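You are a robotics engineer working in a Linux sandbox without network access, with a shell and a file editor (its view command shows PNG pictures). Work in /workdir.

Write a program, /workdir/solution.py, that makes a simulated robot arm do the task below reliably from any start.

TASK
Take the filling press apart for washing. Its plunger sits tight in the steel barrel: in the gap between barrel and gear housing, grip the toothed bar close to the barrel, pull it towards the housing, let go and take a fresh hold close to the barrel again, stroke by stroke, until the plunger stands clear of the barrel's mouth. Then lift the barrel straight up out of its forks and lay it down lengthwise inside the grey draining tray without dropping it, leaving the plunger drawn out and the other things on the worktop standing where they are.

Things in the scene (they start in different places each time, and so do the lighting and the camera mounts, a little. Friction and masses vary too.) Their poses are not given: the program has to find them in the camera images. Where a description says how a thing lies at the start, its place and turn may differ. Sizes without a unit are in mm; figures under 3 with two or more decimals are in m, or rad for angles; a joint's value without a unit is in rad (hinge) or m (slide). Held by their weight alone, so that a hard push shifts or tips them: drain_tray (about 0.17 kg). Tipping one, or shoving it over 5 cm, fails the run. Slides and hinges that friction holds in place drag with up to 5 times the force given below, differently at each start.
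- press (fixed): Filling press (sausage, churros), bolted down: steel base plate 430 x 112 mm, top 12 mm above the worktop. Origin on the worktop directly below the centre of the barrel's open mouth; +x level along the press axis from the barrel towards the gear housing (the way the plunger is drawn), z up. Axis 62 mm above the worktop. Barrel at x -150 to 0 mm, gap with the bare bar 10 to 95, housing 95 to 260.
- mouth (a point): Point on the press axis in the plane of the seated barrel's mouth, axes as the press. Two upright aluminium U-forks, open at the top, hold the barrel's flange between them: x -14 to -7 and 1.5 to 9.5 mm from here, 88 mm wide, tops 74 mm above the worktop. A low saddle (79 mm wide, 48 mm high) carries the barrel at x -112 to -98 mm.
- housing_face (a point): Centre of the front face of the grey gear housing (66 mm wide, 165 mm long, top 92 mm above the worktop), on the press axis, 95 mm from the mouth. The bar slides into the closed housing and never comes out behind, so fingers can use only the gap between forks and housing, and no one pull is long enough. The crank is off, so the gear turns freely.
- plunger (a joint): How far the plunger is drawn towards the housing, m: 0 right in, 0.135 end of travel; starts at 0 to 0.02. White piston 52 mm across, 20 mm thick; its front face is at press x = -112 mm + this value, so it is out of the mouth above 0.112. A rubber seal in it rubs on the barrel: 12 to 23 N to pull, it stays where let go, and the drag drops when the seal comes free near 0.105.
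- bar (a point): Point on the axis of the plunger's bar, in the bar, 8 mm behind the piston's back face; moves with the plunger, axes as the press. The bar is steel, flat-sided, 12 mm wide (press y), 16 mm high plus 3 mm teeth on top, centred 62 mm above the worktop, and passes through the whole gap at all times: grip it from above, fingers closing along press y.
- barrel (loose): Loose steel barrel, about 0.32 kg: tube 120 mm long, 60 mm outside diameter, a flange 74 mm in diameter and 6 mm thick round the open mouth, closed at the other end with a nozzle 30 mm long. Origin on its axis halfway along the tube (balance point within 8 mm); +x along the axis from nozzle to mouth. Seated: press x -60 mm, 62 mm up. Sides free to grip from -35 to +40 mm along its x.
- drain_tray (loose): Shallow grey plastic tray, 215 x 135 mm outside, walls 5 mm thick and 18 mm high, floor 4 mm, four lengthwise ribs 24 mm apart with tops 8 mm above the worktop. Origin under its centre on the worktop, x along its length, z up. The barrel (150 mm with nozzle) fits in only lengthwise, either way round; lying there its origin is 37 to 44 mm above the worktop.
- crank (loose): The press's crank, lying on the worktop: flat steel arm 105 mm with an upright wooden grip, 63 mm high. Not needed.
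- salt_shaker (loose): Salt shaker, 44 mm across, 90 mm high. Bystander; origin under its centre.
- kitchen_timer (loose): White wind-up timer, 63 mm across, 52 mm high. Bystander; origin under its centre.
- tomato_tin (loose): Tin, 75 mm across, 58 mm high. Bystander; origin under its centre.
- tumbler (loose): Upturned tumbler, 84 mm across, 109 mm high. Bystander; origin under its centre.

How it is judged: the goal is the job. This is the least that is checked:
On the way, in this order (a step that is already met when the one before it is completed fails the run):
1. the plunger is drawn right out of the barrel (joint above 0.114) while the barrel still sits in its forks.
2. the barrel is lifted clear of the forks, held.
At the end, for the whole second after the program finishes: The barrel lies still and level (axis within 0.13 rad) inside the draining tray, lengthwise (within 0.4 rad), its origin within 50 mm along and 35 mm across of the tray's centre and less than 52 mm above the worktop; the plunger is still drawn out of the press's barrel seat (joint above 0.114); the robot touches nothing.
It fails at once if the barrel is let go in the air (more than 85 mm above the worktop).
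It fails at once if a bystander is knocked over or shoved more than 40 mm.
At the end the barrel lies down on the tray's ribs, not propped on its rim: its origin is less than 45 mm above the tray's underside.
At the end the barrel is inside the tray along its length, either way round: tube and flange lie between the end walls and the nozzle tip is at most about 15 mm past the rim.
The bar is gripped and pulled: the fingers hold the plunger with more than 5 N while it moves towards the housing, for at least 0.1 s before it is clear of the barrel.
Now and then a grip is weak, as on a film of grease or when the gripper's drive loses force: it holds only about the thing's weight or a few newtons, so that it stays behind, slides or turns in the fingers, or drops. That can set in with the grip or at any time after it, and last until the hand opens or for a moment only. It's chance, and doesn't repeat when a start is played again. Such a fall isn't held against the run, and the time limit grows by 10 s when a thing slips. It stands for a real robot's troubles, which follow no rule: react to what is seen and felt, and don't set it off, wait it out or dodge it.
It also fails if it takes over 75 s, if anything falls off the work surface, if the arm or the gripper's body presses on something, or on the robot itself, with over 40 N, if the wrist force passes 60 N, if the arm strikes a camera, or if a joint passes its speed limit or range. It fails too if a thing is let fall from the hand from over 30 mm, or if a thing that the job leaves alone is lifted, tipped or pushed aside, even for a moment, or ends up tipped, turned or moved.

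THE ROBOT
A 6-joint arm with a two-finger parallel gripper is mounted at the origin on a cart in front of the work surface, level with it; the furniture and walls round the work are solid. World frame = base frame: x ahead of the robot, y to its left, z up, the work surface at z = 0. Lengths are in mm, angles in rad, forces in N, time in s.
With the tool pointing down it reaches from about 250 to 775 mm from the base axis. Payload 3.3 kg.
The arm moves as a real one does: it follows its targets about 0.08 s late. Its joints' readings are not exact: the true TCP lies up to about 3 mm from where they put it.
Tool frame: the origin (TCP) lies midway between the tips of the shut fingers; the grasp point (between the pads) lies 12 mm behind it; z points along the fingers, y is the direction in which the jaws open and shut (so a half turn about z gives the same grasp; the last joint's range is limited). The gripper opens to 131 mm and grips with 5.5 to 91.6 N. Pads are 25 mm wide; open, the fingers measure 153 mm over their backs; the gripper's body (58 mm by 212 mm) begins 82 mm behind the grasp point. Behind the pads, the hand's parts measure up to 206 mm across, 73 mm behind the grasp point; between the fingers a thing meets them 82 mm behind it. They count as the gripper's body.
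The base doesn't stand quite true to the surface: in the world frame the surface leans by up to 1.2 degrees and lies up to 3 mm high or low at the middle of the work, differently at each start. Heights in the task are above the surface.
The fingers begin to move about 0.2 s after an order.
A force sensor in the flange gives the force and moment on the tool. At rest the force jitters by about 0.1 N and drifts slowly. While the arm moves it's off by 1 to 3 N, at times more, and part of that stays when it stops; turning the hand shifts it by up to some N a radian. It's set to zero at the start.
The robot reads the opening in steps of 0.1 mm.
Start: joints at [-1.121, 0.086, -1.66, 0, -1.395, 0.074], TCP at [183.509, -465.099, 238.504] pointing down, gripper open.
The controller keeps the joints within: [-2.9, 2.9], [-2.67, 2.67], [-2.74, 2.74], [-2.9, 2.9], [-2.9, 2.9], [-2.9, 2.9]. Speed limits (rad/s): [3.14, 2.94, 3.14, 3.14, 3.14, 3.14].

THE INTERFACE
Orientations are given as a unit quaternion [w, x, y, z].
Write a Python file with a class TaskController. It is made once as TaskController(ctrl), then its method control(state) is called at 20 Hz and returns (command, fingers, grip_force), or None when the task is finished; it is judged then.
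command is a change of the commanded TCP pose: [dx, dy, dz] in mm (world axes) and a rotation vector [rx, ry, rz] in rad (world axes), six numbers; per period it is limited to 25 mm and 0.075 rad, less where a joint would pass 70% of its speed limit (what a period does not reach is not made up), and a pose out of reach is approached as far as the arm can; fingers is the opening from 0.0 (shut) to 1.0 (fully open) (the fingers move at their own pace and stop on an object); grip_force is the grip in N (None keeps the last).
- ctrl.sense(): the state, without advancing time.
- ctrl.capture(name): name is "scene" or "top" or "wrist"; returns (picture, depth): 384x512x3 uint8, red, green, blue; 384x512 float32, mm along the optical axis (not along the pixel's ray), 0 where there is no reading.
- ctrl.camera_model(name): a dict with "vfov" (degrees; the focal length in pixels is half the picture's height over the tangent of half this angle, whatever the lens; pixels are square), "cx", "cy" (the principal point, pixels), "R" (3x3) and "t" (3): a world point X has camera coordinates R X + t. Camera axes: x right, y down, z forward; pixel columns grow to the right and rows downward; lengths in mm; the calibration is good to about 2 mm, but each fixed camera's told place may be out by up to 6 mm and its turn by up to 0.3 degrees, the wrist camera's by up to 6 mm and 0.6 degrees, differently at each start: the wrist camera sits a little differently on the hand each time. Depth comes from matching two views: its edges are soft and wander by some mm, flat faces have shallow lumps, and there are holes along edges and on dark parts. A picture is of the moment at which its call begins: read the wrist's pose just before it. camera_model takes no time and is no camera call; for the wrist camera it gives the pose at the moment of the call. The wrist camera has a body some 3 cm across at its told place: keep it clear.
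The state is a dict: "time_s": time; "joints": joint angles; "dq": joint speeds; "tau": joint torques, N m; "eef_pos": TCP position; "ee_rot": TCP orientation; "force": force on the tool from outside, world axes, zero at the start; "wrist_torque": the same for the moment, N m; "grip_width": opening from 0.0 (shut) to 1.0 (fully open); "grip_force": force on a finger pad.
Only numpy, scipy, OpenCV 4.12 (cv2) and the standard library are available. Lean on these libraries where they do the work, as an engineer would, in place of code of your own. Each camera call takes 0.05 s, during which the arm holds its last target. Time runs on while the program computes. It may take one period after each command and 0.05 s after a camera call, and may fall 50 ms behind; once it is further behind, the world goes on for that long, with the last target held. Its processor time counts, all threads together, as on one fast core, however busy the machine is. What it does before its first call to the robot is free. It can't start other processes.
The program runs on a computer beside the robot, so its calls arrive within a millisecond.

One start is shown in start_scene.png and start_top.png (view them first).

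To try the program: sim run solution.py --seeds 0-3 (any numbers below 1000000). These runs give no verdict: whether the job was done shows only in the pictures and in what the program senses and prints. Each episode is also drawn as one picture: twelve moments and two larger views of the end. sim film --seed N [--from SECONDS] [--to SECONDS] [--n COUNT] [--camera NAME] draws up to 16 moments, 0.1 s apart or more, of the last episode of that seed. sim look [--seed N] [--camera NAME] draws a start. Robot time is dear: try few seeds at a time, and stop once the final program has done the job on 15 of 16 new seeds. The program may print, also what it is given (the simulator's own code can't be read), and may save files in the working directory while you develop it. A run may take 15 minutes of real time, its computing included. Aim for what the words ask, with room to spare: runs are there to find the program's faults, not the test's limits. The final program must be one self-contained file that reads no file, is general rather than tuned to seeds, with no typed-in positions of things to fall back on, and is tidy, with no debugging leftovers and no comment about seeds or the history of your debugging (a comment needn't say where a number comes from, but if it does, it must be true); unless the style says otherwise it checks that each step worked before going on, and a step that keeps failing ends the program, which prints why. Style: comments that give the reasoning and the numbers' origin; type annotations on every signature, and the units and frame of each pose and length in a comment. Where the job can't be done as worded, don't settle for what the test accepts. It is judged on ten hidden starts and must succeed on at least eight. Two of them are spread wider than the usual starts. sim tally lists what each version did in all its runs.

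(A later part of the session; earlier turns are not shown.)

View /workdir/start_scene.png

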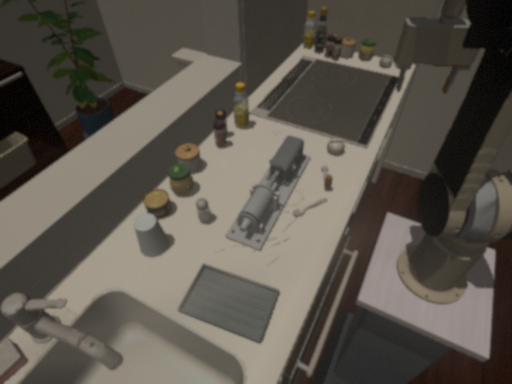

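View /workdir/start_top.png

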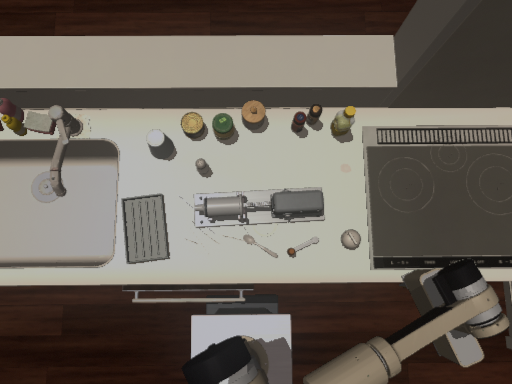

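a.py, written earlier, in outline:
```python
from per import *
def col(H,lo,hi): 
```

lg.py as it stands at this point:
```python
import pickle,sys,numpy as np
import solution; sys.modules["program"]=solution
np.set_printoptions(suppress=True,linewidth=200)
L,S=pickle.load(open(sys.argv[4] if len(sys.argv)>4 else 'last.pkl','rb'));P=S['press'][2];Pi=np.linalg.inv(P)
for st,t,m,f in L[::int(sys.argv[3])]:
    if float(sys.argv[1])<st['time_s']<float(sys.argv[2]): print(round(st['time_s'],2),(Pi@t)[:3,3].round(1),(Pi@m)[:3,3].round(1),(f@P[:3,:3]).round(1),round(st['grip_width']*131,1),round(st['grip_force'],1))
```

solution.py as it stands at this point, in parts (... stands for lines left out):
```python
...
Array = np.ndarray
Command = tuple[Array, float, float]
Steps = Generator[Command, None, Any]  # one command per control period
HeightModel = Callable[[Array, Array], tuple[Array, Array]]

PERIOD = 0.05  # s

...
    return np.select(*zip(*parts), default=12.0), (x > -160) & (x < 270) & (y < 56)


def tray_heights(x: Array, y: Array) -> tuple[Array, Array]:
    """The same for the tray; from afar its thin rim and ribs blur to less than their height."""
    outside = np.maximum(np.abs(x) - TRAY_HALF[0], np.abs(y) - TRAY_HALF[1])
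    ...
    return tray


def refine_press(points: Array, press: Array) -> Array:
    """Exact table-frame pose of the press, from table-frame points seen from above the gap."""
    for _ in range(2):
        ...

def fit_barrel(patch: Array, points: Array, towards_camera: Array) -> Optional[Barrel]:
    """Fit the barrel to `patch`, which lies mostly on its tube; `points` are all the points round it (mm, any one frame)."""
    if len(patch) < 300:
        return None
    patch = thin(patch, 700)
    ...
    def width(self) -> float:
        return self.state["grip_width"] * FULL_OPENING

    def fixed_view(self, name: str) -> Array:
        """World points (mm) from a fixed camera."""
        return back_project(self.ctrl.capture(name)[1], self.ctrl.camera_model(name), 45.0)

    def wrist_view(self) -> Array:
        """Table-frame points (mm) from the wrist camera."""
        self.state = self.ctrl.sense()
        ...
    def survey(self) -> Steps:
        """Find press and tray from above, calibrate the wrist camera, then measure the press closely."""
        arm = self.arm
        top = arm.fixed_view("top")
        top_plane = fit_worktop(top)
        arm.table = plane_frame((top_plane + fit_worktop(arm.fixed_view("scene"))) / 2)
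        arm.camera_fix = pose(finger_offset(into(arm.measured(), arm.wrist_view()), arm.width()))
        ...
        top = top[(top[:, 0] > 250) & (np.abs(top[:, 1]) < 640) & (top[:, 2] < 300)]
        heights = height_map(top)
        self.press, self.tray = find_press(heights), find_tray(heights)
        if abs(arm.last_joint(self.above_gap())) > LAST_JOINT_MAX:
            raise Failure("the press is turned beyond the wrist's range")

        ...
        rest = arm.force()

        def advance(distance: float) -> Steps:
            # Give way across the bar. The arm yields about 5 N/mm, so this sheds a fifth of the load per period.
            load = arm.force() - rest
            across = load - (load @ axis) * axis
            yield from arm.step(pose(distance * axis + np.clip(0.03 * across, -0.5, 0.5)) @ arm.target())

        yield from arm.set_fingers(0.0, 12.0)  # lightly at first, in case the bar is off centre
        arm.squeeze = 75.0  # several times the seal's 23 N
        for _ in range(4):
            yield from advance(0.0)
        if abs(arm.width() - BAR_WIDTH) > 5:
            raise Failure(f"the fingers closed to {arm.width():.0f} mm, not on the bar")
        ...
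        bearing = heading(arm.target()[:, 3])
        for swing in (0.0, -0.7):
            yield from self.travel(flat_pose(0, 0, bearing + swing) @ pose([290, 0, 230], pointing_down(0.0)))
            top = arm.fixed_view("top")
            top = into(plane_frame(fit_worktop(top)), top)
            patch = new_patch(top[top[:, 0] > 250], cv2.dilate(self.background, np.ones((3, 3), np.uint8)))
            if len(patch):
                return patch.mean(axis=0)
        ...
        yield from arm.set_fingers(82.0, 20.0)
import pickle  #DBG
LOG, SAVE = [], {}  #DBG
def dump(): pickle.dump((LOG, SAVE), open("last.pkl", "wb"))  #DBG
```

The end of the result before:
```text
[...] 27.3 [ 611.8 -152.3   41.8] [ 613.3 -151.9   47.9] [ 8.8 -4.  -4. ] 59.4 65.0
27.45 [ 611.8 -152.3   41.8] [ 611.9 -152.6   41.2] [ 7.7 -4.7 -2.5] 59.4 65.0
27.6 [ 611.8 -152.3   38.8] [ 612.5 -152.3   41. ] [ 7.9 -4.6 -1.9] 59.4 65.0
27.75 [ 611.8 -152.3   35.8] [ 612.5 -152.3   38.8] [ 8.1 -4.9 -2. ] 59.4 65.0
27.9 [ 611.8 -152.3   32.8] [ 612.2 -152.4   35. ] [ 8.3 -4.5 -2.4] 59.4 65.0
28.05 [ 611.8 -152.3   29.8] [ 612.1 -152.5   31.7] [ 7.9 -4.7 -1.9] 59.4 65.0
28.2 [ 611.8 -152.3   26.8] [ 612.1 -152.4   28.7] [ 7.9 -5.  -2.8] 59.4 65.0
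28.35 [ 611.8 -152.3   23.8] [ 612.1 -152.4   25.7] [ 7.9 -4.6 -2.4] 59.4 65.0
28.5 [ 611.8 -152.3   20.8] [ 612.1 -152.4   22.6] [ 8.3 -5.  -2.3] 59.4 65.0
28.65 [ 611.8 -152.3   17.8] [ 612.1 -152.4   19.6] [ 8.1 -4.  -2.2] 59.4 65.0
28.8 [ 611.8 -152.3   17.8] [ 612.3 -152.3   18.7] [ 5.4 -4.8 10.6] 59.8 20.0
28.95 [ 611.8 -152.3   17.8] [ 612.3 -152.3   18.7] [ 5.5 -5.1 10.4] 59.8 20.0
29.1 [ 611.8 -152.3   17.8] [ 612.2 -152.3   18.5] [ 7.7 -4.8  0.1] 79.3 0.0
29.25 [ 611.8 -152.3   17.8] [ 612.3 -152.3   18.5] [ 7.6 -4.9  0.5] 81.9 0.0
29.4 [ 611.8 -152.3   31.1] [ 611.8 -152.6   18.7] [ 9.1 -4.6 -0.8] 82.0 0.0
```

```bash
cd /workdir; cat > ed.py <<'E'
import re
def sub(a,b,f='solution.py'):
    s=open(f).read(); assert s.count(a)==1,(s.count(a),a); open(f,'w').write(s.replace(a,b))
def between(a,b,new,f='solution.py'):
    s=open(f).read(); i=s.index(a); j=s.index(b,i); open(f,'w').write(s[:i]+new+s[j:])
E
python3 - <<'E'
from ed import *
between('def tray_heights','def refine_press','''def turned_grid(radius: float, yaw: float) -> tuple[Array, Array]:
    """x and y (mm) of the map cells within `radius` of a centre cell, in a frame turned by `yaw`."""
    half = int(radius / CELL)
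    a, b = np.mgrid[-half:half + 1, -half:half + 1] * CELL
    return np.cos(yaw) * a + np.sin(yaw) * b, np.cos(yaw) * b - np.sin(yaw) * a


def best_match(score: Callable[[float], Array], yaws: Array) -> tuple[Array, float]:
    """The table-frame pose with the highest score, and that score; `score` gives a map for each yaw."""
    scores = np.array([score(yaw) for yaw in yaws])
    index, *cell = np.unravel_index(scores.argmax(), scores.shape)
    return flat_pose(*(MAP_ORIGIN + CELL * np.array(cell)), yaws[index]), float(scores.max())


def find_press(heights: Array) -> Array:
    """Rough table-frame pose of the press in a height map."""
    radius = 280.0
    padded = np.pad(np.clip(heights, 0, 110), int(radius / CELL))

    def score(yaw: float) -> Array:
        template, known = press_heights(*turned_grid(radius, yaw))
        return -cv2.matchTemplate(padded, template.astype(np.float32), cv2.TM_SQDIFF, mask=known.astype(np.float32)) / known.sum()

    press, _ = best_match(score, np.radians(np.arange(-180, 180, 8)))
    press, best = best_match(score, heading(press[:, 0]) + np.radians(np.arange(-6, 7, 1.5)))
    if np.sqrt(-best) > 26:  # RMS misfit in mm; soft edges alone give about 18
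        raise Failure("nothing in the top view looks like the press")
    return press


def find_tray(top: Array, scene: Array) -> Array:
    """Rough table-frame pose of the tray in the two fixed cameras' height maps.

    Hob and base plate have low straight edges too, but only the tray has a ridge on
    all four sides, so a pose scores by the height (mm) of its weakest ridge.
    """
    maps = [np.where((heights > -6) & (heights < 26), heights, np.float32(0)) for heights in (top, scene)]
    length, width = np.array(TRAY_HALF) - TRAY_WALL / 2

    def score(yaw: float) -> Array:
        x, y = turned_grid(140.0, yaw)
        ends, sides = np.abs(y) < width - 10, np.abs(x) < length - 10
        kernels = []
        for across, stretch in ((x - length, ends), (x + length, ends), (y - width, sides), (y + width, sides)):
            on, beside = stretch & (np.abs(across) < 3), stretch & (np.abs(np.abs(across) - 12) < 4)
            kernels.append(on / on.sum() - beside / beside.sum())
        in_top, in_scene = (np.min([cv2.filter2D(heights, -1, kernel) for kernel in kernels], axis=0) for heights in maps)
        return in_top + cv2.dilate(in_scene, np.ones((9, 9), np.uint8))  # the cameras may disagree by 16 mm

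    tray, ridge = best_match(score, np.radians(np.arange(-90, 90, 4)))
    print("ridge", ridge)  #DBG
    if ridge < 6:  # the blurred rim gives about 5 from the top and 8 from the side, clutter about 2 each
        raise Failure("nothing in the fixed cameras' views looks like the tray")
    return tray


''')
sub('HeightModel = Callable[[Array, Array], tuple[Array, Array]]\n','')
between('        top = arm.fixed_view("top")\n        top_plane','        if abs(arm.last_joint(self.above_gap','''        top_plane, top = arm.fixed_view("top")
        scene_plane, scene = arm.fixed_view("scene")
        arm.table = plane_frame((top_plane + scene_plane) / 2)
        arm.camera_fix = pose(finger_offset(into(arm.measured(), arm.wrist_view()), arm.width()))
        top = top[np.linalg.norm(top - out_of(arm.measured(), [0, 0, -60]), axis=1) > 140]  # not the hand itself
        heights = height_map(top)
        self.press, self.tray = find_press(heights), find_tray(heights, height_map(scene))
''')
between('    def fixed_view','    def wrist_view','''    def fixed_view(self, name: str) -> tuple[Array, Array]:
        """The worktop's plane in the world by a fixed camera, and its points over the work (mm), levelled onto that plane."""
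        points = back_project(self.ctrl.capture(name)[1], self.ctrl.camera_model(name), 45.0)
        plane = fit_worktop(points)
        points = into(plane_frame(plane), points)
        return plane, points[box_distance(points, [250, -620, -50], [900, 620, 260]) < 0]

''')
between('            top = arm.fixed_view("top")\n            top = into','            if len(patch)','''            patch = new_patch(arm.fixed_view("top")[1], cv2.dilate(self.background, np.ones((3, 3), np.uint8)))
''')
sub('''The arm yields about 5 N/mm, so this sheds a fifth of the load per period.''','''The gain (mm per N and period) is low, as the arm follows late and would ring.''')
sub('np.clip(0.03 * across','np.clip(0.012 * across')
sub('''        yield from arm.set_fingers(0.0, 12.0)  # lightly at first, in case the bar is off centre
        arm.squeeze = 75.0  # several times the seal's 23 N
        for _ in range(4):
''','''        # Close slowly and lightly at first: if the bar is off centre, one finger strikes it before the other.
        arm.squeeze = 12.0
        for arm.opening in np.arange(BAR_WIDTH + 7, BAR_WIDTH - 7, -1.5):
            yield from advance(0.0)
        arm.opening, arm.squeeze = 0.0, 75.0  # several times the seal's 23 N
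        for _ in range(6):
''')
sub('open("last.pkl", "wb")','open("logs/%d.pkl" % len(__import__("os").listdir("logs")), "wb")')
E
mkdir -p logs; sim run solution.py --seeds 0-5
```

```text
seed 0: ran (32.93 s, 1.58 s of it while the program computed)
  peaks (forces smoothed over 0.04 s; joint_speed as a share of its limit): {'wrist_N': 23.16, 'joint_speed': 0.52}
  printed:
    ridge 13.898063659667969
    gap 8.95626510226532 94.62058714875336
      5.9 s  press at [474. -28.] mm, tray at [490. 296.] mm
    fix [ 3.3 -3.   2.1] [-0.0053  0.0004  0.    ] -1.7744775860702786 [-6.1 -0.3  0. ] -1.439896632895322 -1.4234980225872742
    room {0.0: 99.0, 0.06: 99.0, -0.06: 99.0, 0.12: 99.0, -0.12: 99.0, 0.18: 99.0, -0.18: 99.0}
      6.0 s  plunger at None
     10.2 s  stroke of 48 mm, pulling up to 13 N
     11.2 s  plunger at None
     14.3 s  stroke of 48 mm, pulling up to 14 N
     15.3 s  plunger at 101.83711465137097
     18.0 s  stroke of 28 mm, pulling up to 12 N
     19.1 s  plunger at 126.89907420450149
     19.1 s  plunger drawn 127 mm after 3 strokes
    barrel fit 0.87 [(np.float64(5679.0), 1.0, np.float64(14.0)), (np.float64(5124.0), -1.0, np.float64(-8.0))]
    barrel fit 0.86 [(np.float64(5693.0), 1.0, np.float64(14.0)), (np.float64(5124.0), -1.0, np.float64(-9.0))]
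     21.0 s  barrel at [ -71.4 -257.4   61.5] mm in the tray's frame: not between the tray's walls
    [-3.86382965e-02 -9.99253262e-01 -1.04194018e-05] [-58.86173456  -1.02451275  61.51104887] [ 9.99934869e-01 -1.14130482e-02 -1.04194018e-05]
    grip 0.0 0.0 86.0 20.0 16.44845213638737
     24.3 s  barrel lifted 81 mm
    barrel fit 0.8 [(np.float64(12213.0), 1.0, np.float64(30.0)), (np.float64(10853.0), -1.0, np.float64(-7.5))]
    held Barrel(origin=array([ 1.88167100e-15, -2.15187025e-14, -2.00000000e+01]), axis=array([-1.00000000e+00,  8.89418931e-17, -2.91938259e-22])) seen Barrel(origin=array([  1.28202132,  -0.18607398, -20.46212383]), axis=array([-0.99998985, -0.00214767, -0.00395976]))
    tray [-0.52862675 -3.22183349 -0.00844753] (np.int64(567), np.int64(532), np.int64(509)) 1670
     28.7 s  touched down -0.6 mm above the ribs, 19.1 N
    resync [ 1.13397503  0.41928703 -1.89196239]
    barrel fit 0.87 [(np.float64(4979.0), 1.0, np.float64(9.0)), (np.float64(4502.0), -1.0, np.float64(-3.0))]
    barrel fit 0.87 [(np.float64(4977.0), 1.0, np.float64(9.0)), (np.float64(4500.0), -1.0, np.float64(-3.0))]
    tray [-0.62458472  0.43718628  0.0032942 ] (np.int64(557), np.int64(493), np.int64(575)) 1690
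     31.6 s  barrel at [-14.6   0.1  39.6] mm in the tray's frame: lying right
    [-0.99726841 -0.00346987  0.07378132] [-315.07009573   47.68803747   39.55464166] [ 0.0254882  -0.99694868  0.07378132]
     31.6 s  done
seed 1: ran (32.0 s, 1.3 s of it while the program computed)
  peaks (forces smoothed over 0.04 s; joint_speed as a share of its limit): {'wrist_N': 24.22, 'joint_speed': 0.28}
  printed:
    ridge 13.200446128845215
    gap 17.564559587243167 103.71737520254455
      5.4 s  press at [600. -92.] mm, tray at [428. 196.] mm
    fix [2.4 2.7 1.5] [-0.0035  0.0003  0.    ] 8.35228821416465 [-0.5 -8.4  0. ] -1.6057029118347832 -1.6361755622290295
    room {0.0: 89.21145123269675, 0.06: 84.08233872220822, -0.06: 94.97472097447, 0.12: 79.33839823513934, -0.12: 99.0, 0.18: 74.8794063577017, -0.18: 99.0}
      5.4 s  plunger at None
      9.6 s  stroke of 48 mm, pulling up to 14 N
     10.6 s  plunger at None
     13.7 s  stroke of 48 mm, pulling up to 14 N
     14.7 s  plunger at 98.4176561497077
     17.5 s  stroke of 32 mm, pulling up to 14 N
     18.6 s  plunger at 126.98698009948819
     18.6 s  plunger drawn 127 mm after 3 strokes
    barrel fit 0.86 [(np.float64(5066.0), 1.0, np.float64(-8.0)), (np.float64(5595.0), -1.0, np.float64(13.0))]
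    barrel fit 0.86 [(np.float64(5039.0), 1.0, np.float64(-7.5)), (np.float64(5583.0), -1.0, np.float64(13.0))]
     20.5 s  barrel at [ 196.8 -209.2   61.5] mm in the tray's frame: not between the tray's walls
    [ 0.04429055 -0.999018   -0.00117305] [-59.36148281  -2.03026814  61.49750853] [ 0.99998699  0.00496453 -0.00117305]
    grip 0.0 0.0 86.0 20.0 15.450941415869673
     23.8 s  barrel lifted 84 mm
    barrel fit 0.8 [(np.float64(11996.0), 1.0, np.float64(30.0)), (np.float64(10691.0), -1.0, np.float64(-7.0))]
    held Barrel(origin=array([ 4.39512970e-15,  4.66045771e-14, -2.00000000e+01]), axis=array([-1.00000000e+00,  1.32582353e-19,  1.49218627e-19])) seen Barrel(origin=array([  1.2558211 ,  -0.38032358, -20.59609758]), axis=array([-0.99996948, -0.00352493, -0.00697223]))
    tray [ 2.18736515 -3.75988566  0.00581017] (np.int64(489), np.int64(473), np.int64(451)) 1462
     28.3 s  touched down -1.7 mm above the ribs, 25.0 N
    barrel fit 0.87 [(np.float64(4919.0), 1.0, np.float64(8.0)), (np.float64(4450.0), -1.0, np.float64(-3.0))]
    barrel fit 0.86 [(np.float64(4903.0), 1.0, np.float64(8.0)), (np.float64(4393.0), -1.0, np.float64(-2.5))]
    tray [-0.26699791  1.65020217  0.00305494] (np.int64(502), np.int64(503), np.int64(615)) 1688
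     30.6 s  barrel at [14.3 -0.5 39.2] mm in the tray's frame: lying right
    [0.99780186 0.00175966 0.06624468] [-272.98484357 -174.38515308   39.22116817] [0.02864487 0.99739216 0.06624468]
     30.6 s  done
seed 2: ran (34.32 s, 1.17 s of it while the program computed)
  peaks (forces smoothed over 0.04 s; joint_speed as a share of its limit): {'wrist_N': 15.48, 'joint_speed': 0.28}
  printed:
    ridge 11.563755989074707
    gap 15.82495906619096 102.68837372814914
      4.9 s  press at [ 581. -100.] mm, tray at [525. 264.] mm
    fix [ 4.5 -2.3 -0.9] [0.0019 0.0019 0.    ] 1.6878134841954746 [-7.4 -4.5  0. ] -1.9722220547535925 -1.968703170864854
    room {0.0: 48.14684303119273, 0.06: 41.37807379767178, -0.06: 55.18239262533727, 0.12: 35.22566437033471, -0.12: 62.49635239740737, 0.18: 30.13735258799711, -0.18: 69.97938077247231}
      4.9 s  plunger at None
      9.1 s  stroke of 48 mm, pulling up to 10 N
     10.1 s  plunger at None
     13.2 s  stroke of 48 mm, pulling up to 11 N
     14.2 s  plunger at 96.3833337766972
     17.0 s  stroke of 34 mm, pulling up to 10 N
     18.2 s  plunger at 128.47600084967812
     18.2 s  plunger drawn 128 mm after 3 strokes
    resync [ 0.54945912  0.73766276 -1.90258055]
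    barrel fit 0.84 [(np.float64(5606.0), 1.0, np.float64(15.0)), (np.float64(5048.0), -1.0, np.float64(-9.0))]
    barrel fit 0.87 [(np.float64(5608.0), 1.0, np.float64(15.0)), (np.float64(5052.0), -1.0, np.float64(-9.0))]
     20.6 s  barrel at [  88.5 -306.4   61.8] mm in the tray's frame: not between the tray's walls
    [-3.74773028e-01 -9.27116479e-01  4.59305923e-04] [-58.84461663  -1.13283832  61.82812128] [ 9.99776205e-01 -2.11501516e-02  4.59305923e-04]
    grip 0.0 0.0 86.0 20.0 19.72121578197892
    resync [-1.10903515 -1.02584531  1.92906281]
     24.5 s  barrel lifted 81 mm
    barrel fit 0.83 [(np.float64(11822.0), 1.0, np.float64(28.5)), (np.float64(10556.0), -1.0, np.float64(-7.5))]
    held Barrel(origin=array([-1.23017104e-14, -2.64335601e-14, -2.00000000e+01]), axis=array([-1.00000000e+00, -1.76873368e-17,  1.36113247e-20])) seen Barrel(origin=array([  1.49850733,  -0.07119896, -18.00381463]), axis=array([-0.99936124, -0.00620501, -0.03519393]))
    tray [-0.04196427 -1.12472566 -0.01915727] (np.int64(560), np.int64(525), np.int64(491)) 1640
     29.4 s  touched down -0.2 mm above the ribs, 12.7 N
    resync [-1.84872598  0.12169884 -2.93744196]
    resync [ 1.44284371 -0.71414472  1.35016575]
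    barrel fit 0.86 [(np.float64(4897.0), 1.0, np.float64(8.0)), (np.float64(4410.0), -1.0, np.float64(-3.0))]
    barrel fit 0.87 [(np.float64(4865.0), 1.0, np.float64(9.0)), (np.float64(4408.0), -1.0, np.float64(-3.0))]
    tray [-0.1589155   2.22253827  0.00252166] (np.int64(576), np.int64(560), np.int64(647)) 1857
     33.0 s  barrel at [15.1 -0.3 40.1] mm in the tray's frame: lying right
    [0.99787593 0.00276883 0.06508419] [-319.63709873 -178.9222989    40.05479933] [-0.34136392  0.93767517  0.06508419]
     33.0 s  done
seed 3: ran (32.46 s, 1.61 s of it while the program computed)
  peaks (forces smoothed over 0.04 s; joint_speed as a share of its limit): {'wrist_N': 24.89, 'joint_speed': 0.3}
  printed:
    ridge 14.121246337890625
    gap 9.435908337733613 93.93848934581817
      5.8 s  press at [478. -11.] mm, tray at [498. 249.] mm
    fix [-0.3 -1.4  2.2] [-0.0042  0.0063  0.    ] -2.927968274643953 [-2.   0.5  0. ] -1.5533430342749535 -1.5667494037992573
    room {0.0: 99.0, 0.06: 99.0, -0.06: 99.0, 0.12: 99.0, -0.12: 99.0, 0.18: 99.0, -0.18: 99.0}
      5.8 s  plunger at None
     10.0 s  stroke of 48 mm, pulling up to 15 N
     11.0 s  plunger at None
     14.1 s  stroke of 48 mm, pulling up to 16 N
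     15.1 s  plunger at 107.30984432184069
     17.6 s  stroke of 23 mm, pulling up to 12 N
     18.8 s  plunger at 129.00226299726745
     18.8 s  plunger drawn 129 mm after 3 strokes
    barrel fit 0.84 [(np.float64(5726.0), 1.0, np.float64(13.0)), (np.float64(5126.0), -1.0, np.float64(-8.0))]
    barrel fit 0.85 [(np.float64(5166.0), 1.0, np.float64(-8.0)), (np.float64(5731.0), -1.0, np.float64(13.0))]
     20.6 s  barrel at [ -14.9 -201.9   62.8] mm in the tray's frame: not between the tray's walls
    [ 3.02960866e-02 -9.99540966e-01  7.00140345e-05] [-58.77950792  -1.71847745  62.78233804] [ 9.99962562e-01 -8.65267686e-03  7.00140345e-05]
    grip 0.0 0.0 86.0 20.0 25.021257229268986
     23.9 s  barrel lifted 80 mm
    barrel fit 0.8 [(np.float64(12282.0), 1.0, np.float64(30.5)), (np.float64(10882.0), -1.0, np.float64(-7.5))]
    held Barrel(origin=array([-1.23551645e-15, -2.75874591e-14, -2.00000000e+01]), axis=array([-1.00000000e+00, -7.30599620e-17,  7.83706076e-21])) seen Barrel(origin=array([  1.75452562,  -0.39849848, -21.21239232]), axis=array([-0.99995646, -0.00842468, -0.00401338]))
    tray [ 2.83479859  0.66120428 -0.01658218] (np.int64(401), np.int64(399), np.int64(373)) 1248
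     28.1 s  touched down 2.5 mm above the ribs, 17.3 N
    resync [-0.90021544  0.61509581 -1.928136  ]
    barrel fit 0.87 [(np.float64(5108.0), 1.0, np.float64(8.0)), (np.float64(4602.0), -1.0, np.float64(-3.0))]
    barrel fit 0.87 [(np.float64(5098.0), 1.0, np.float64(8.0)), (np.float64(4587.0), -1.0, np.float64(-3.0))]
    tray [0.37818582 1.50153937 0.0052691 ] (np.int64(654), np.int64(708), np.int64(777)) 2277
     31.1 s  barrel at [15.3 -0.6 42.4] mm in the tray's frame: lying right
    [9.97264333e-01 8.95604584e-04 7.39124359e-02] [-260.60604514   39.59191307   42.42284304] [0.0492135  0.99604969 0.07391244]
     31.1 s  done
seed 4: ran (32.11 s, 1.16 s of it while the program computed)
  peaks (forces smoothed over 0.04 s; joint_speed as a share of its limit): {'wrist_N': 24.65, 'joint_speed': 0.26}
  printed:
    ridge 13.129935264587402
    gap 13.249081833521053 99.30776469979745
      5.6 s  press at [531.  25.] mm, tray at [407. 317.] mm
    fix [-0.8 -1.5 -4.6] [ 0.0009  0.002  -0.    ] -0.7201014022144466 [ 3.4 -3.2  0. ] -1.2740903539558606 -1.304874155292619
    room {0.0: 99.0, 0.06: 99.0, -0.06: 99.0, 0.12: 99.0, -0.12: 99.0, 0.18: 99.0, -0.18: 99.0}
      5.7 s  plunger at None
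      9.9 s  stroke of 48 mm, pulling up to 14 N
     10.9 s  plunger at None
     14.0 s  stroke of 48 mm, pulling up to 14 N
     14.9 s  plunger at 106.63446095801271
     17.5 s  stroke of 23 mm, pulling up to 10 N
     18.6 s  plunger at 127.44472528213741
     18.6 s  plunger drawn 127 mm after 3 strokes
    barrel fit 0.84 [(np.float64(5440.0), 1.0, np.float64(13.0)), (np.float64(4911.0), -1.0, np.float64(-8.0))]
    barrel fit 0.86 [(np.float64(5477.0), 1.0, np.float64(13.0)), (np.float64(4931.0), -1.0, np.float64(-8.0))]
     20.5 s  barrel at [ 112.4 -231.7   61.9] mm in the tray's frame: not between the tray's walls
    [ 3.36555761e-01 -9.41663395e-01 -5.20149447e-04] [-59.75458135  -4.19295566  61.86535614] [ 9.99099925e-01  4.24154424e-02 -5.20149447e-04]
    grip 0.0 0.0 86.0 20.0 18.30151204645741
     23.8 s  barrel lifted 81 mm
    barrel fit 0.8 [(np.float64(10843.0), 1.0, np.float64(32.5)), (np.float64(9549.0), -1.0, np.float64(-6.5))]
    held Barrel(origin=array([ 8.47940167e-15, -3.61498910e-15, -2.00000000e+01]), axis=array([-1.00000000e+00,  1.33212763e-16, -9.17896110e-20])) seen Barrel(origin=array([  0.66763155,  -0.19936836, -20.77244549]), axis=array([-0.99997521, -0.00573663, -0.00408286]))
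    tray [-1.13606929 -2.8666028  -0.00807383] (np.int64(510), np.int64(544), np.int64(500)) 1616
     27.8 s  touched down -0.1 mm above the ribs, 9.1 N
    resync [-1.20321538 -0.11300317 -1.7612795 ]
    barrel fit 0.87 [(np.float64(4771.0), 1.0, np.float64(8.0)), (np.float64(4332.0), -1.0, np.float64(-3.0))]
    barrel fit 0.88 [(np.float64(4787.0), 1.0, np.float64(8.0)), (np.float64(4355.0), -1.0, np.float64(-2.0))]
    tray [-3.51700893e-01  2.84230751e-01 -3.93008564e-05] (np.int64(556), np.int64(573), np.int64(621)) 1815
     30.7 s  barrel at [14.1 -0.3 40.2] mm in the tray's frame: lying right
    [0.99728289 0.00416914 0.07354897] [-307.73514673  -31.71585355   40.15399627] [0.2992529  0.95133499 0.07354897]
     30.7 s  done
seed 5: ran (32.43 s, 0.88 s of it while the program computed)
  peaks (forces smoothed over 0.04 s; joint_speed as a share of its limit): {'wrist_N': 24.4, 'joint_speed': 0.3}
  printed:
    ridge 15.12261962890625
    gap 13.324331782132809 99.5003686827872
      5.1 s  press at [ 668. -132.] mm, tray at [552. 316.] mm
    fix [-4.4 -2.9 -2.4] [-0.0006  0.0082  0.    ] 1.4909565498394188 [ 0.4 -4.1  0. ] -1.4922565104551517 -1.5133802002643728
    room {0.0: 2.2298840665348365, 0.06: -3.9785196268365297, -0.06: 7.7518245977269595, 0.12: -9.392797229848625, -0.12: 14.632452064595256, 0.18: -14.418750439562928, -0.18: 19.784945810081222}
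      5.2 s  plunger at None
      9.4 s  stroke of 48 mm, pulling up to 13 N
     10.4 s  plunger at None
     13.5 s  stroke of 48 mm, pulling up to 13 N
     14.5 s  plunger at None
     17.3 s  stroke of 35 mm, pulling up to 12 N
     18.4 s  plunger at 126.61875699977145
     18.4 s  plunger drawn 127 mm after 3 strokes
    barrel fit 0.85 [(np.float64(5643.0), 1.0, np.float64(13.0)), (np.float64(5112.0), -1.0, np.float64(-7.0))]
    barrel fit 0.86 [(np.float64(5670.0), 1.0, np.float64(13.0)), (np.float64(5131.0), -1.0, np.float64(-7.0))]
     20.3 s  barrel at [ 123.6 -385.6   62.3] mm in the tray's frame: not between the tray's walls
    [ 9.01761751e-02 -9.95925579e-01  7.05836634e-04] [-58.59528447  -2.61353659  62.28707965] [ 9.99997703e-01 -2.02384776e-03  7.05836634e-04]
    grip 0.0 0.0 86.0 20.0 27.78309165760662
     23.7 s  barrel lifted 89 mm
    barrel fit 0.8 [(np.float64(11638.0), 1.0, np.float64(31.0)), (np.float64(10285.0), -1.0, np.float64(-6.0))]
    held Barrel(origin=array([-3.47995758e-15,  4.64759204e-14, -2.00000000e+01]), axis=array([-1.00000000e+00,  1.66374411e-16, -2.67982243e-20])) seen Barrel(origin=array([  3.40504535,  -0.26650325, -20.77199152]), axis=array([-0.99999632,  0.00220637, -0.00158161]))
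    tray [-3.74917131 -0.93985965 -0.0167298 ] (np.int64(432), np.int64(429), np.int64(409)) 1325
     28.2 s  touched down 1.4 mm above the ribs, 15.2 N
    resync [-0.82523425  0.25140277 -1.87245309]
    barrel fit 0.87 [(np.float64(5020.0), 1.0, np.float64(8.0)), (np.float64(4535.0), -1.0, np.float64(-3.0))]
    barrel fit 0.87 [(np.float64(5021.0), 1.0, np.float64(8.0)), (np.float64(4547.0), -1.0, np.float64(-3.0))]
    tray [0.24669709 1.50184182 0.0023392 ] (np.int64(673), np.int64(669), np.int64(796)) 2243
     31.1 s  barrel at [15.  -0.2 41.9] mm in the tray's frame: lying right
    [ 0.99732308 -0.00440259  0.07298823] [-452.9521072   -78.6524276    41.91620108] [0.11060332 0.99118092 0.07298823]
     31.1 s  done
seed 0 drawn, picture: /workdir/pics/film_20_0.png
seed 1 drawn, picture: /workdir/pics/film_20_1.png
seed 2 drawn, picture: /workdir/pics/film_20_2.png
seed 3 drawn, picture: /workdir/pics/film_20_3.png
seed 4 drawn, picture: /workdir/pics/film_20_4.png
seed 5 drawn, picture: /workdir/pics/film_20_5.png
6 run
```

View /workdir/pics/film_20_5.png

```bash
cd /workdir; cat > c.py <<'E'
import sys,solution as s;sys.modules['program']=s
from a import scat
import pickle,numpy as np,cv2
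ims=[]
for i in range(6):
    L,S=pickle.load(open(f'logs/{i}.pkl','rb'));pts,r,p=S['press'];x,y,z=s.into(p,pts).T
    o=[]
    for start, floor in [(a, 80) for a in (-90,-70, -50,-30)] + [(a, 66) for a in (25, 45, 65)]+[(a,80) for a in(105,125,145,160,180)]:
        a=y[(x>start)&(x<start+20)&(abs(y)<50)&(z>floor)&(z<100)]
        o.append((round(float(np.percentile(a,[5,95]).mean()),1),len(a)) if len(a) else None)
    print(o)
    if i==4:
        for Q in (s.into(p,pts),S['q2'],S['q3']):
            Q=Q[(abs(Q[:,1])<70)&(Q[:,2]<120)]
            ims.append(scat(Q[:,0],Q[:,1],Q[:,2],(-180,280),(-70,70),3.5,0,105))
        Q=Q[abs(Q[:,1])<10];ims.append(scat(Q[:,0],Q[:,2],Q[:,1],(-180,280),(0,110),3.5,-20,20))
cv2.imwrite('m.png',np.vstack(ims))
E
python3 c.py; python3 lg.py 6.9 10.6 2 logs/4.pkl
```

View /workdir/m.png

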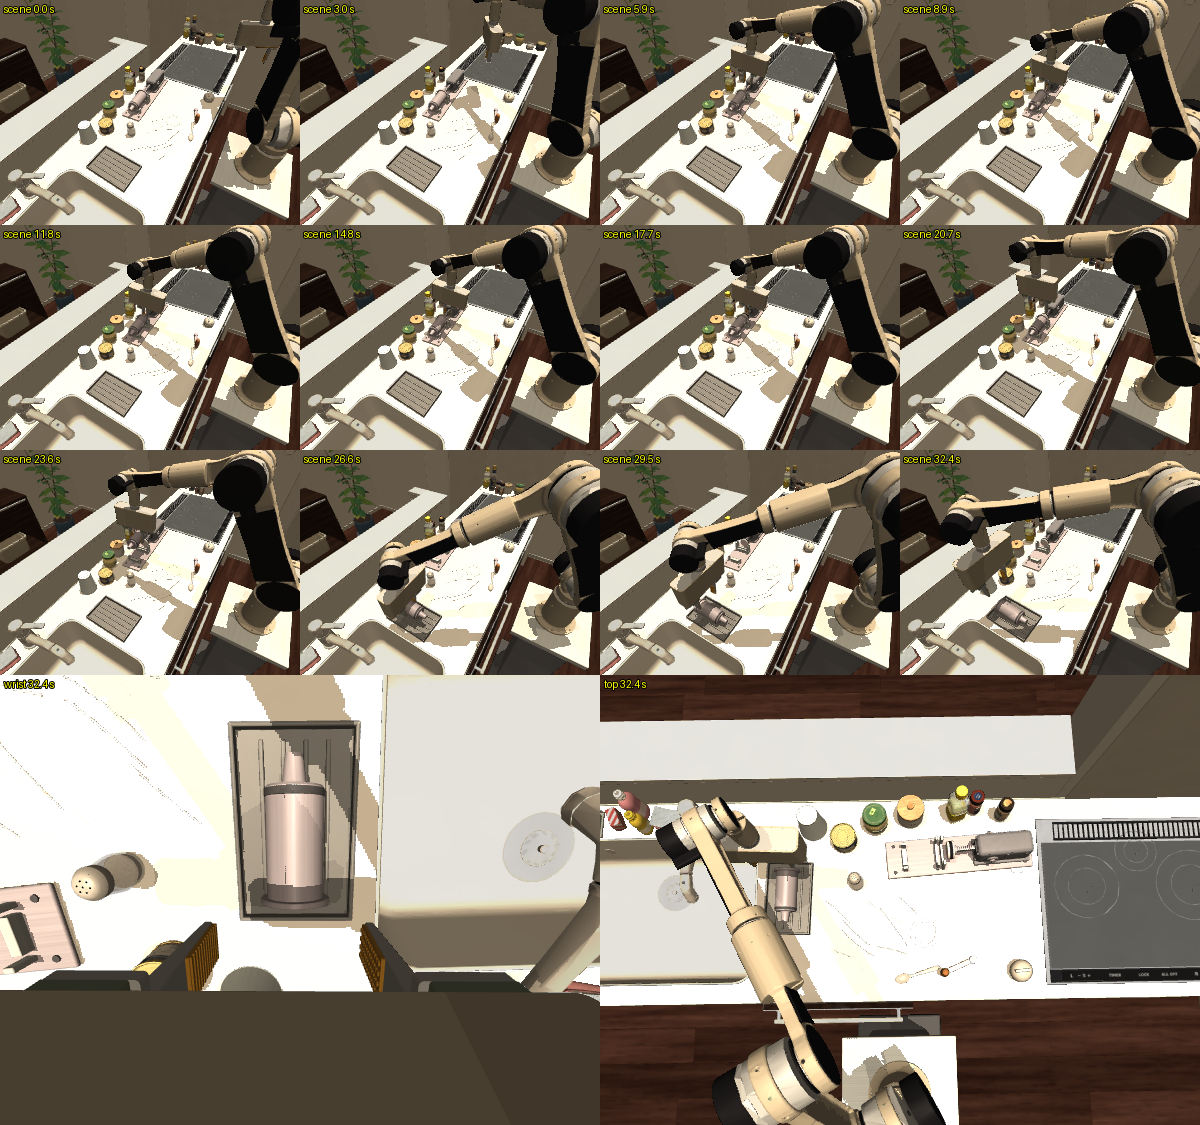

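```text
[None, None, (-0.2, 1268), (-0.1, 1573), (-0.1, 235), (-0.2, 204), (0.6, 197), (0.9, 1348), (0.4, 1253), (0.0, 874), (0.6, 825), (-0.8, 861)]
[None, None, (0.6, 454), (0.5, 1532), (-0.3, 216), (-0.3, 210), (-0.5, 193), (-0.2, 1291), (-1.2, 1232), (-1.0, 1053), (0.8, 847), (0.2, 811)]
[None, None, (0.7, 759), (0.7, 1479), (0.2, 219), (-0.7, 190), (-0.9, 203), (-0.9, 1302), (-1.3, 1202), (0.3, 1017), (0.5, 845), (0.3, 792)]
[None, (1.7, 5), (0.9, 1395), (0.1, 1473), (-0.1, 209), (-0.9, 198), (-1.7, 188), (-1.0, 1244), (-1.8, 1190), (1.2, 870), (0.4, 807), (0.4, 780)]
[None, None, (-2.0, 962), (-1.1, 1408), (0.7, 216), (1.2, 192), (2.7, 171), (4.5, 1227), (5.2, 1176), (-1.1, 887), (-1.2, 784), (0.2, 749)]
[None, None, (0.1, 528), (0.1, 1524), (-0.1, 211), (0.2, 212), (-0.5, 189), (0.4, 1294), (0.2, 1219), (-0.7, 911), (0.4, 818), (-0.2, 819)]
6.91 [52.2  0.  55.1] [51.8 -0.2 62. ] [-2.   5.7 -0.1] 36.0 0.0
7.01 [52.2  0.  48.9] [51.6 -0.5 52.2] [-1.4  5.4 -0.2] 36.0 0.0
7.11 [50.9  0.  48. ] [51.6 -0.5 47.6] [-1.3  4.6 -0.8] 36.0 0.0
7.21 [42.7  0.  48. ] [50.3 -0.8 46.7] [0.6 4.7 0.3] 36.0 0.0
7.31 [32.8  0.  48. ] [41.9 -1.4 45.8] [-0.4  6.   0.5] 36.0 0.0
7.41 [28.  0. 48.] [31.7 -1.2 46.6] [-2.1  4.8 -0.6] 36.0 0.0
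7.51 [28.  0. 48.] [27.7 -0.5 47.9] [-1.9  4.8  0. ] 36.0 0.0
7.61 [28.  0. 48.] [27.6 -0.3 48.1] [-1.3  4.6 -0.1] 36.0 0.0
7.71 [28.  0. 48.] [27.6 -0.3 48.1] [-1.3  4.6 -0. ] 36.0 0.0
7.81 [28.  0. 48.] [27.7 -0.3 48.1] [-1.2  4.6 -0.4] 36.0 0.0
7.91 [28.  0. 48.] [27.7 -0.3 48.1] [-1.3  4.5 -0.5] 36.0 0.0
8.01 [28. -0. 48.] [27.6 -0.3 48.1] [-1.3  4.5 -0.3] 22.9 0.0
8.11 [28. -0. 48.] [27.6 -0.3 48.1] [-1.3  4.6 -0.3] 15.9 0.0
8.21 [28.  0. 48.] [27.7 -0.1 48.1] [-2.6  5.9 -0.6] 12.5 11.1
8.31 [28.  0. 48.] [27.7 -0.1 48.1] [-3.4  4.9  0.6] 12.0 74.8
8.41 [28.  0. 48.] [27.7 -0.1 48.1] [-3.6  4.8  0.7] 12.0 74.8
8.51 [28.  0. 48.] [27.7 -0.  48.1] [-3.6  5.1  0.6] 12.0 74.8
8.61 [29.  0. 48.] [27.7 -0.  48.1] [-3.5  4.9  0.6] 12.0 74.8
8.71 [31.6  0.1 48. ] [27.9 -0.1 48.1] [-10.    6.6  -1.7] 12.0 74.8
8.81 [35.6  0.1 47.9] [29.5 -0.  48.2] [-14.3  14.1 -19.9] 12.0 74.7
8.91 [40.6  0.3 47.4] [32.5  0.2 48.2] [-15.1   8.  -10.7] 12.0 74.7
9.01 [46.2  0.4 47.2] [37.8  0.5 48.1] [-14.5   3.1  -5. ] 12.0 74.8
9.11 [52.3  0.3 47.1] [43.6  0.7 48.1] [-14.3   4.   -4.1] 12.0 74.8
9.21 [58.3  0.3 47. ] [49.7  1.  48.1] [-15.    4.9  -3.9] 12.0 74.8
9.31 [63.9  0.3 46.9] [55.6  1.3 48.1] [-14.7   5.3  -4.3] 12.0 74.8
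9.41 [68.9  0.4 46.8] [61.1  1.5 48.1] [-15.    6.   -3.9] 12.0 74.8
9.51 [72.9  0.4 46.7] [65.9  1.7 48.1] [-13.9   5.9  -3.4] 12.0 74.8
9.61 [75.5  0.4 46.7] [69.5  1.9 48.1] [-13.2   6.2  -3.3] 12.0 74.8
9.71 [76.5  0.5 46.6] [71.8  2.  48.1] [-13.1   6.   -2.1] 12.0 74.8
9.81 [76.5  0.5 46.5] [72.4  2.1 48.1] [-12.9   6.1  -2.3] 12.0 74.8
9.91 [75.8  0.5 46.5] [72.4  2.  48.1] [-13.    5.8  -2.4] 12.0 74.8
10.01 [74.4  0.5 46.4] [72.4  2.  48.1] [-13.    5.9  -2.1] 12.0 74.8
10.11 [73.7  0.6 46.4] [72.5  2.  48.1] [-11.6   5.4  -2.4] 12.3 30.1
10.21 [73.7  0.6 46.4] [72.5  2.  48.1] [-11.5   5.3  -2.2] 12.3 30.1
10.31 [73.7  0.6 46.4] [73.2  2.  48.2] [-3.1  5.4 -0.6] 17.4 0.0
10.41 [73.7  0.6 46.4] [74.2  1.8 48.4] [-1.3  4.1 -0.2] 32.7 0.0
10.51 [73.7  0.6 46.4] [74.2  1.8 48.4] [-1.6  4.3  0.1] 35.6 0.0
```

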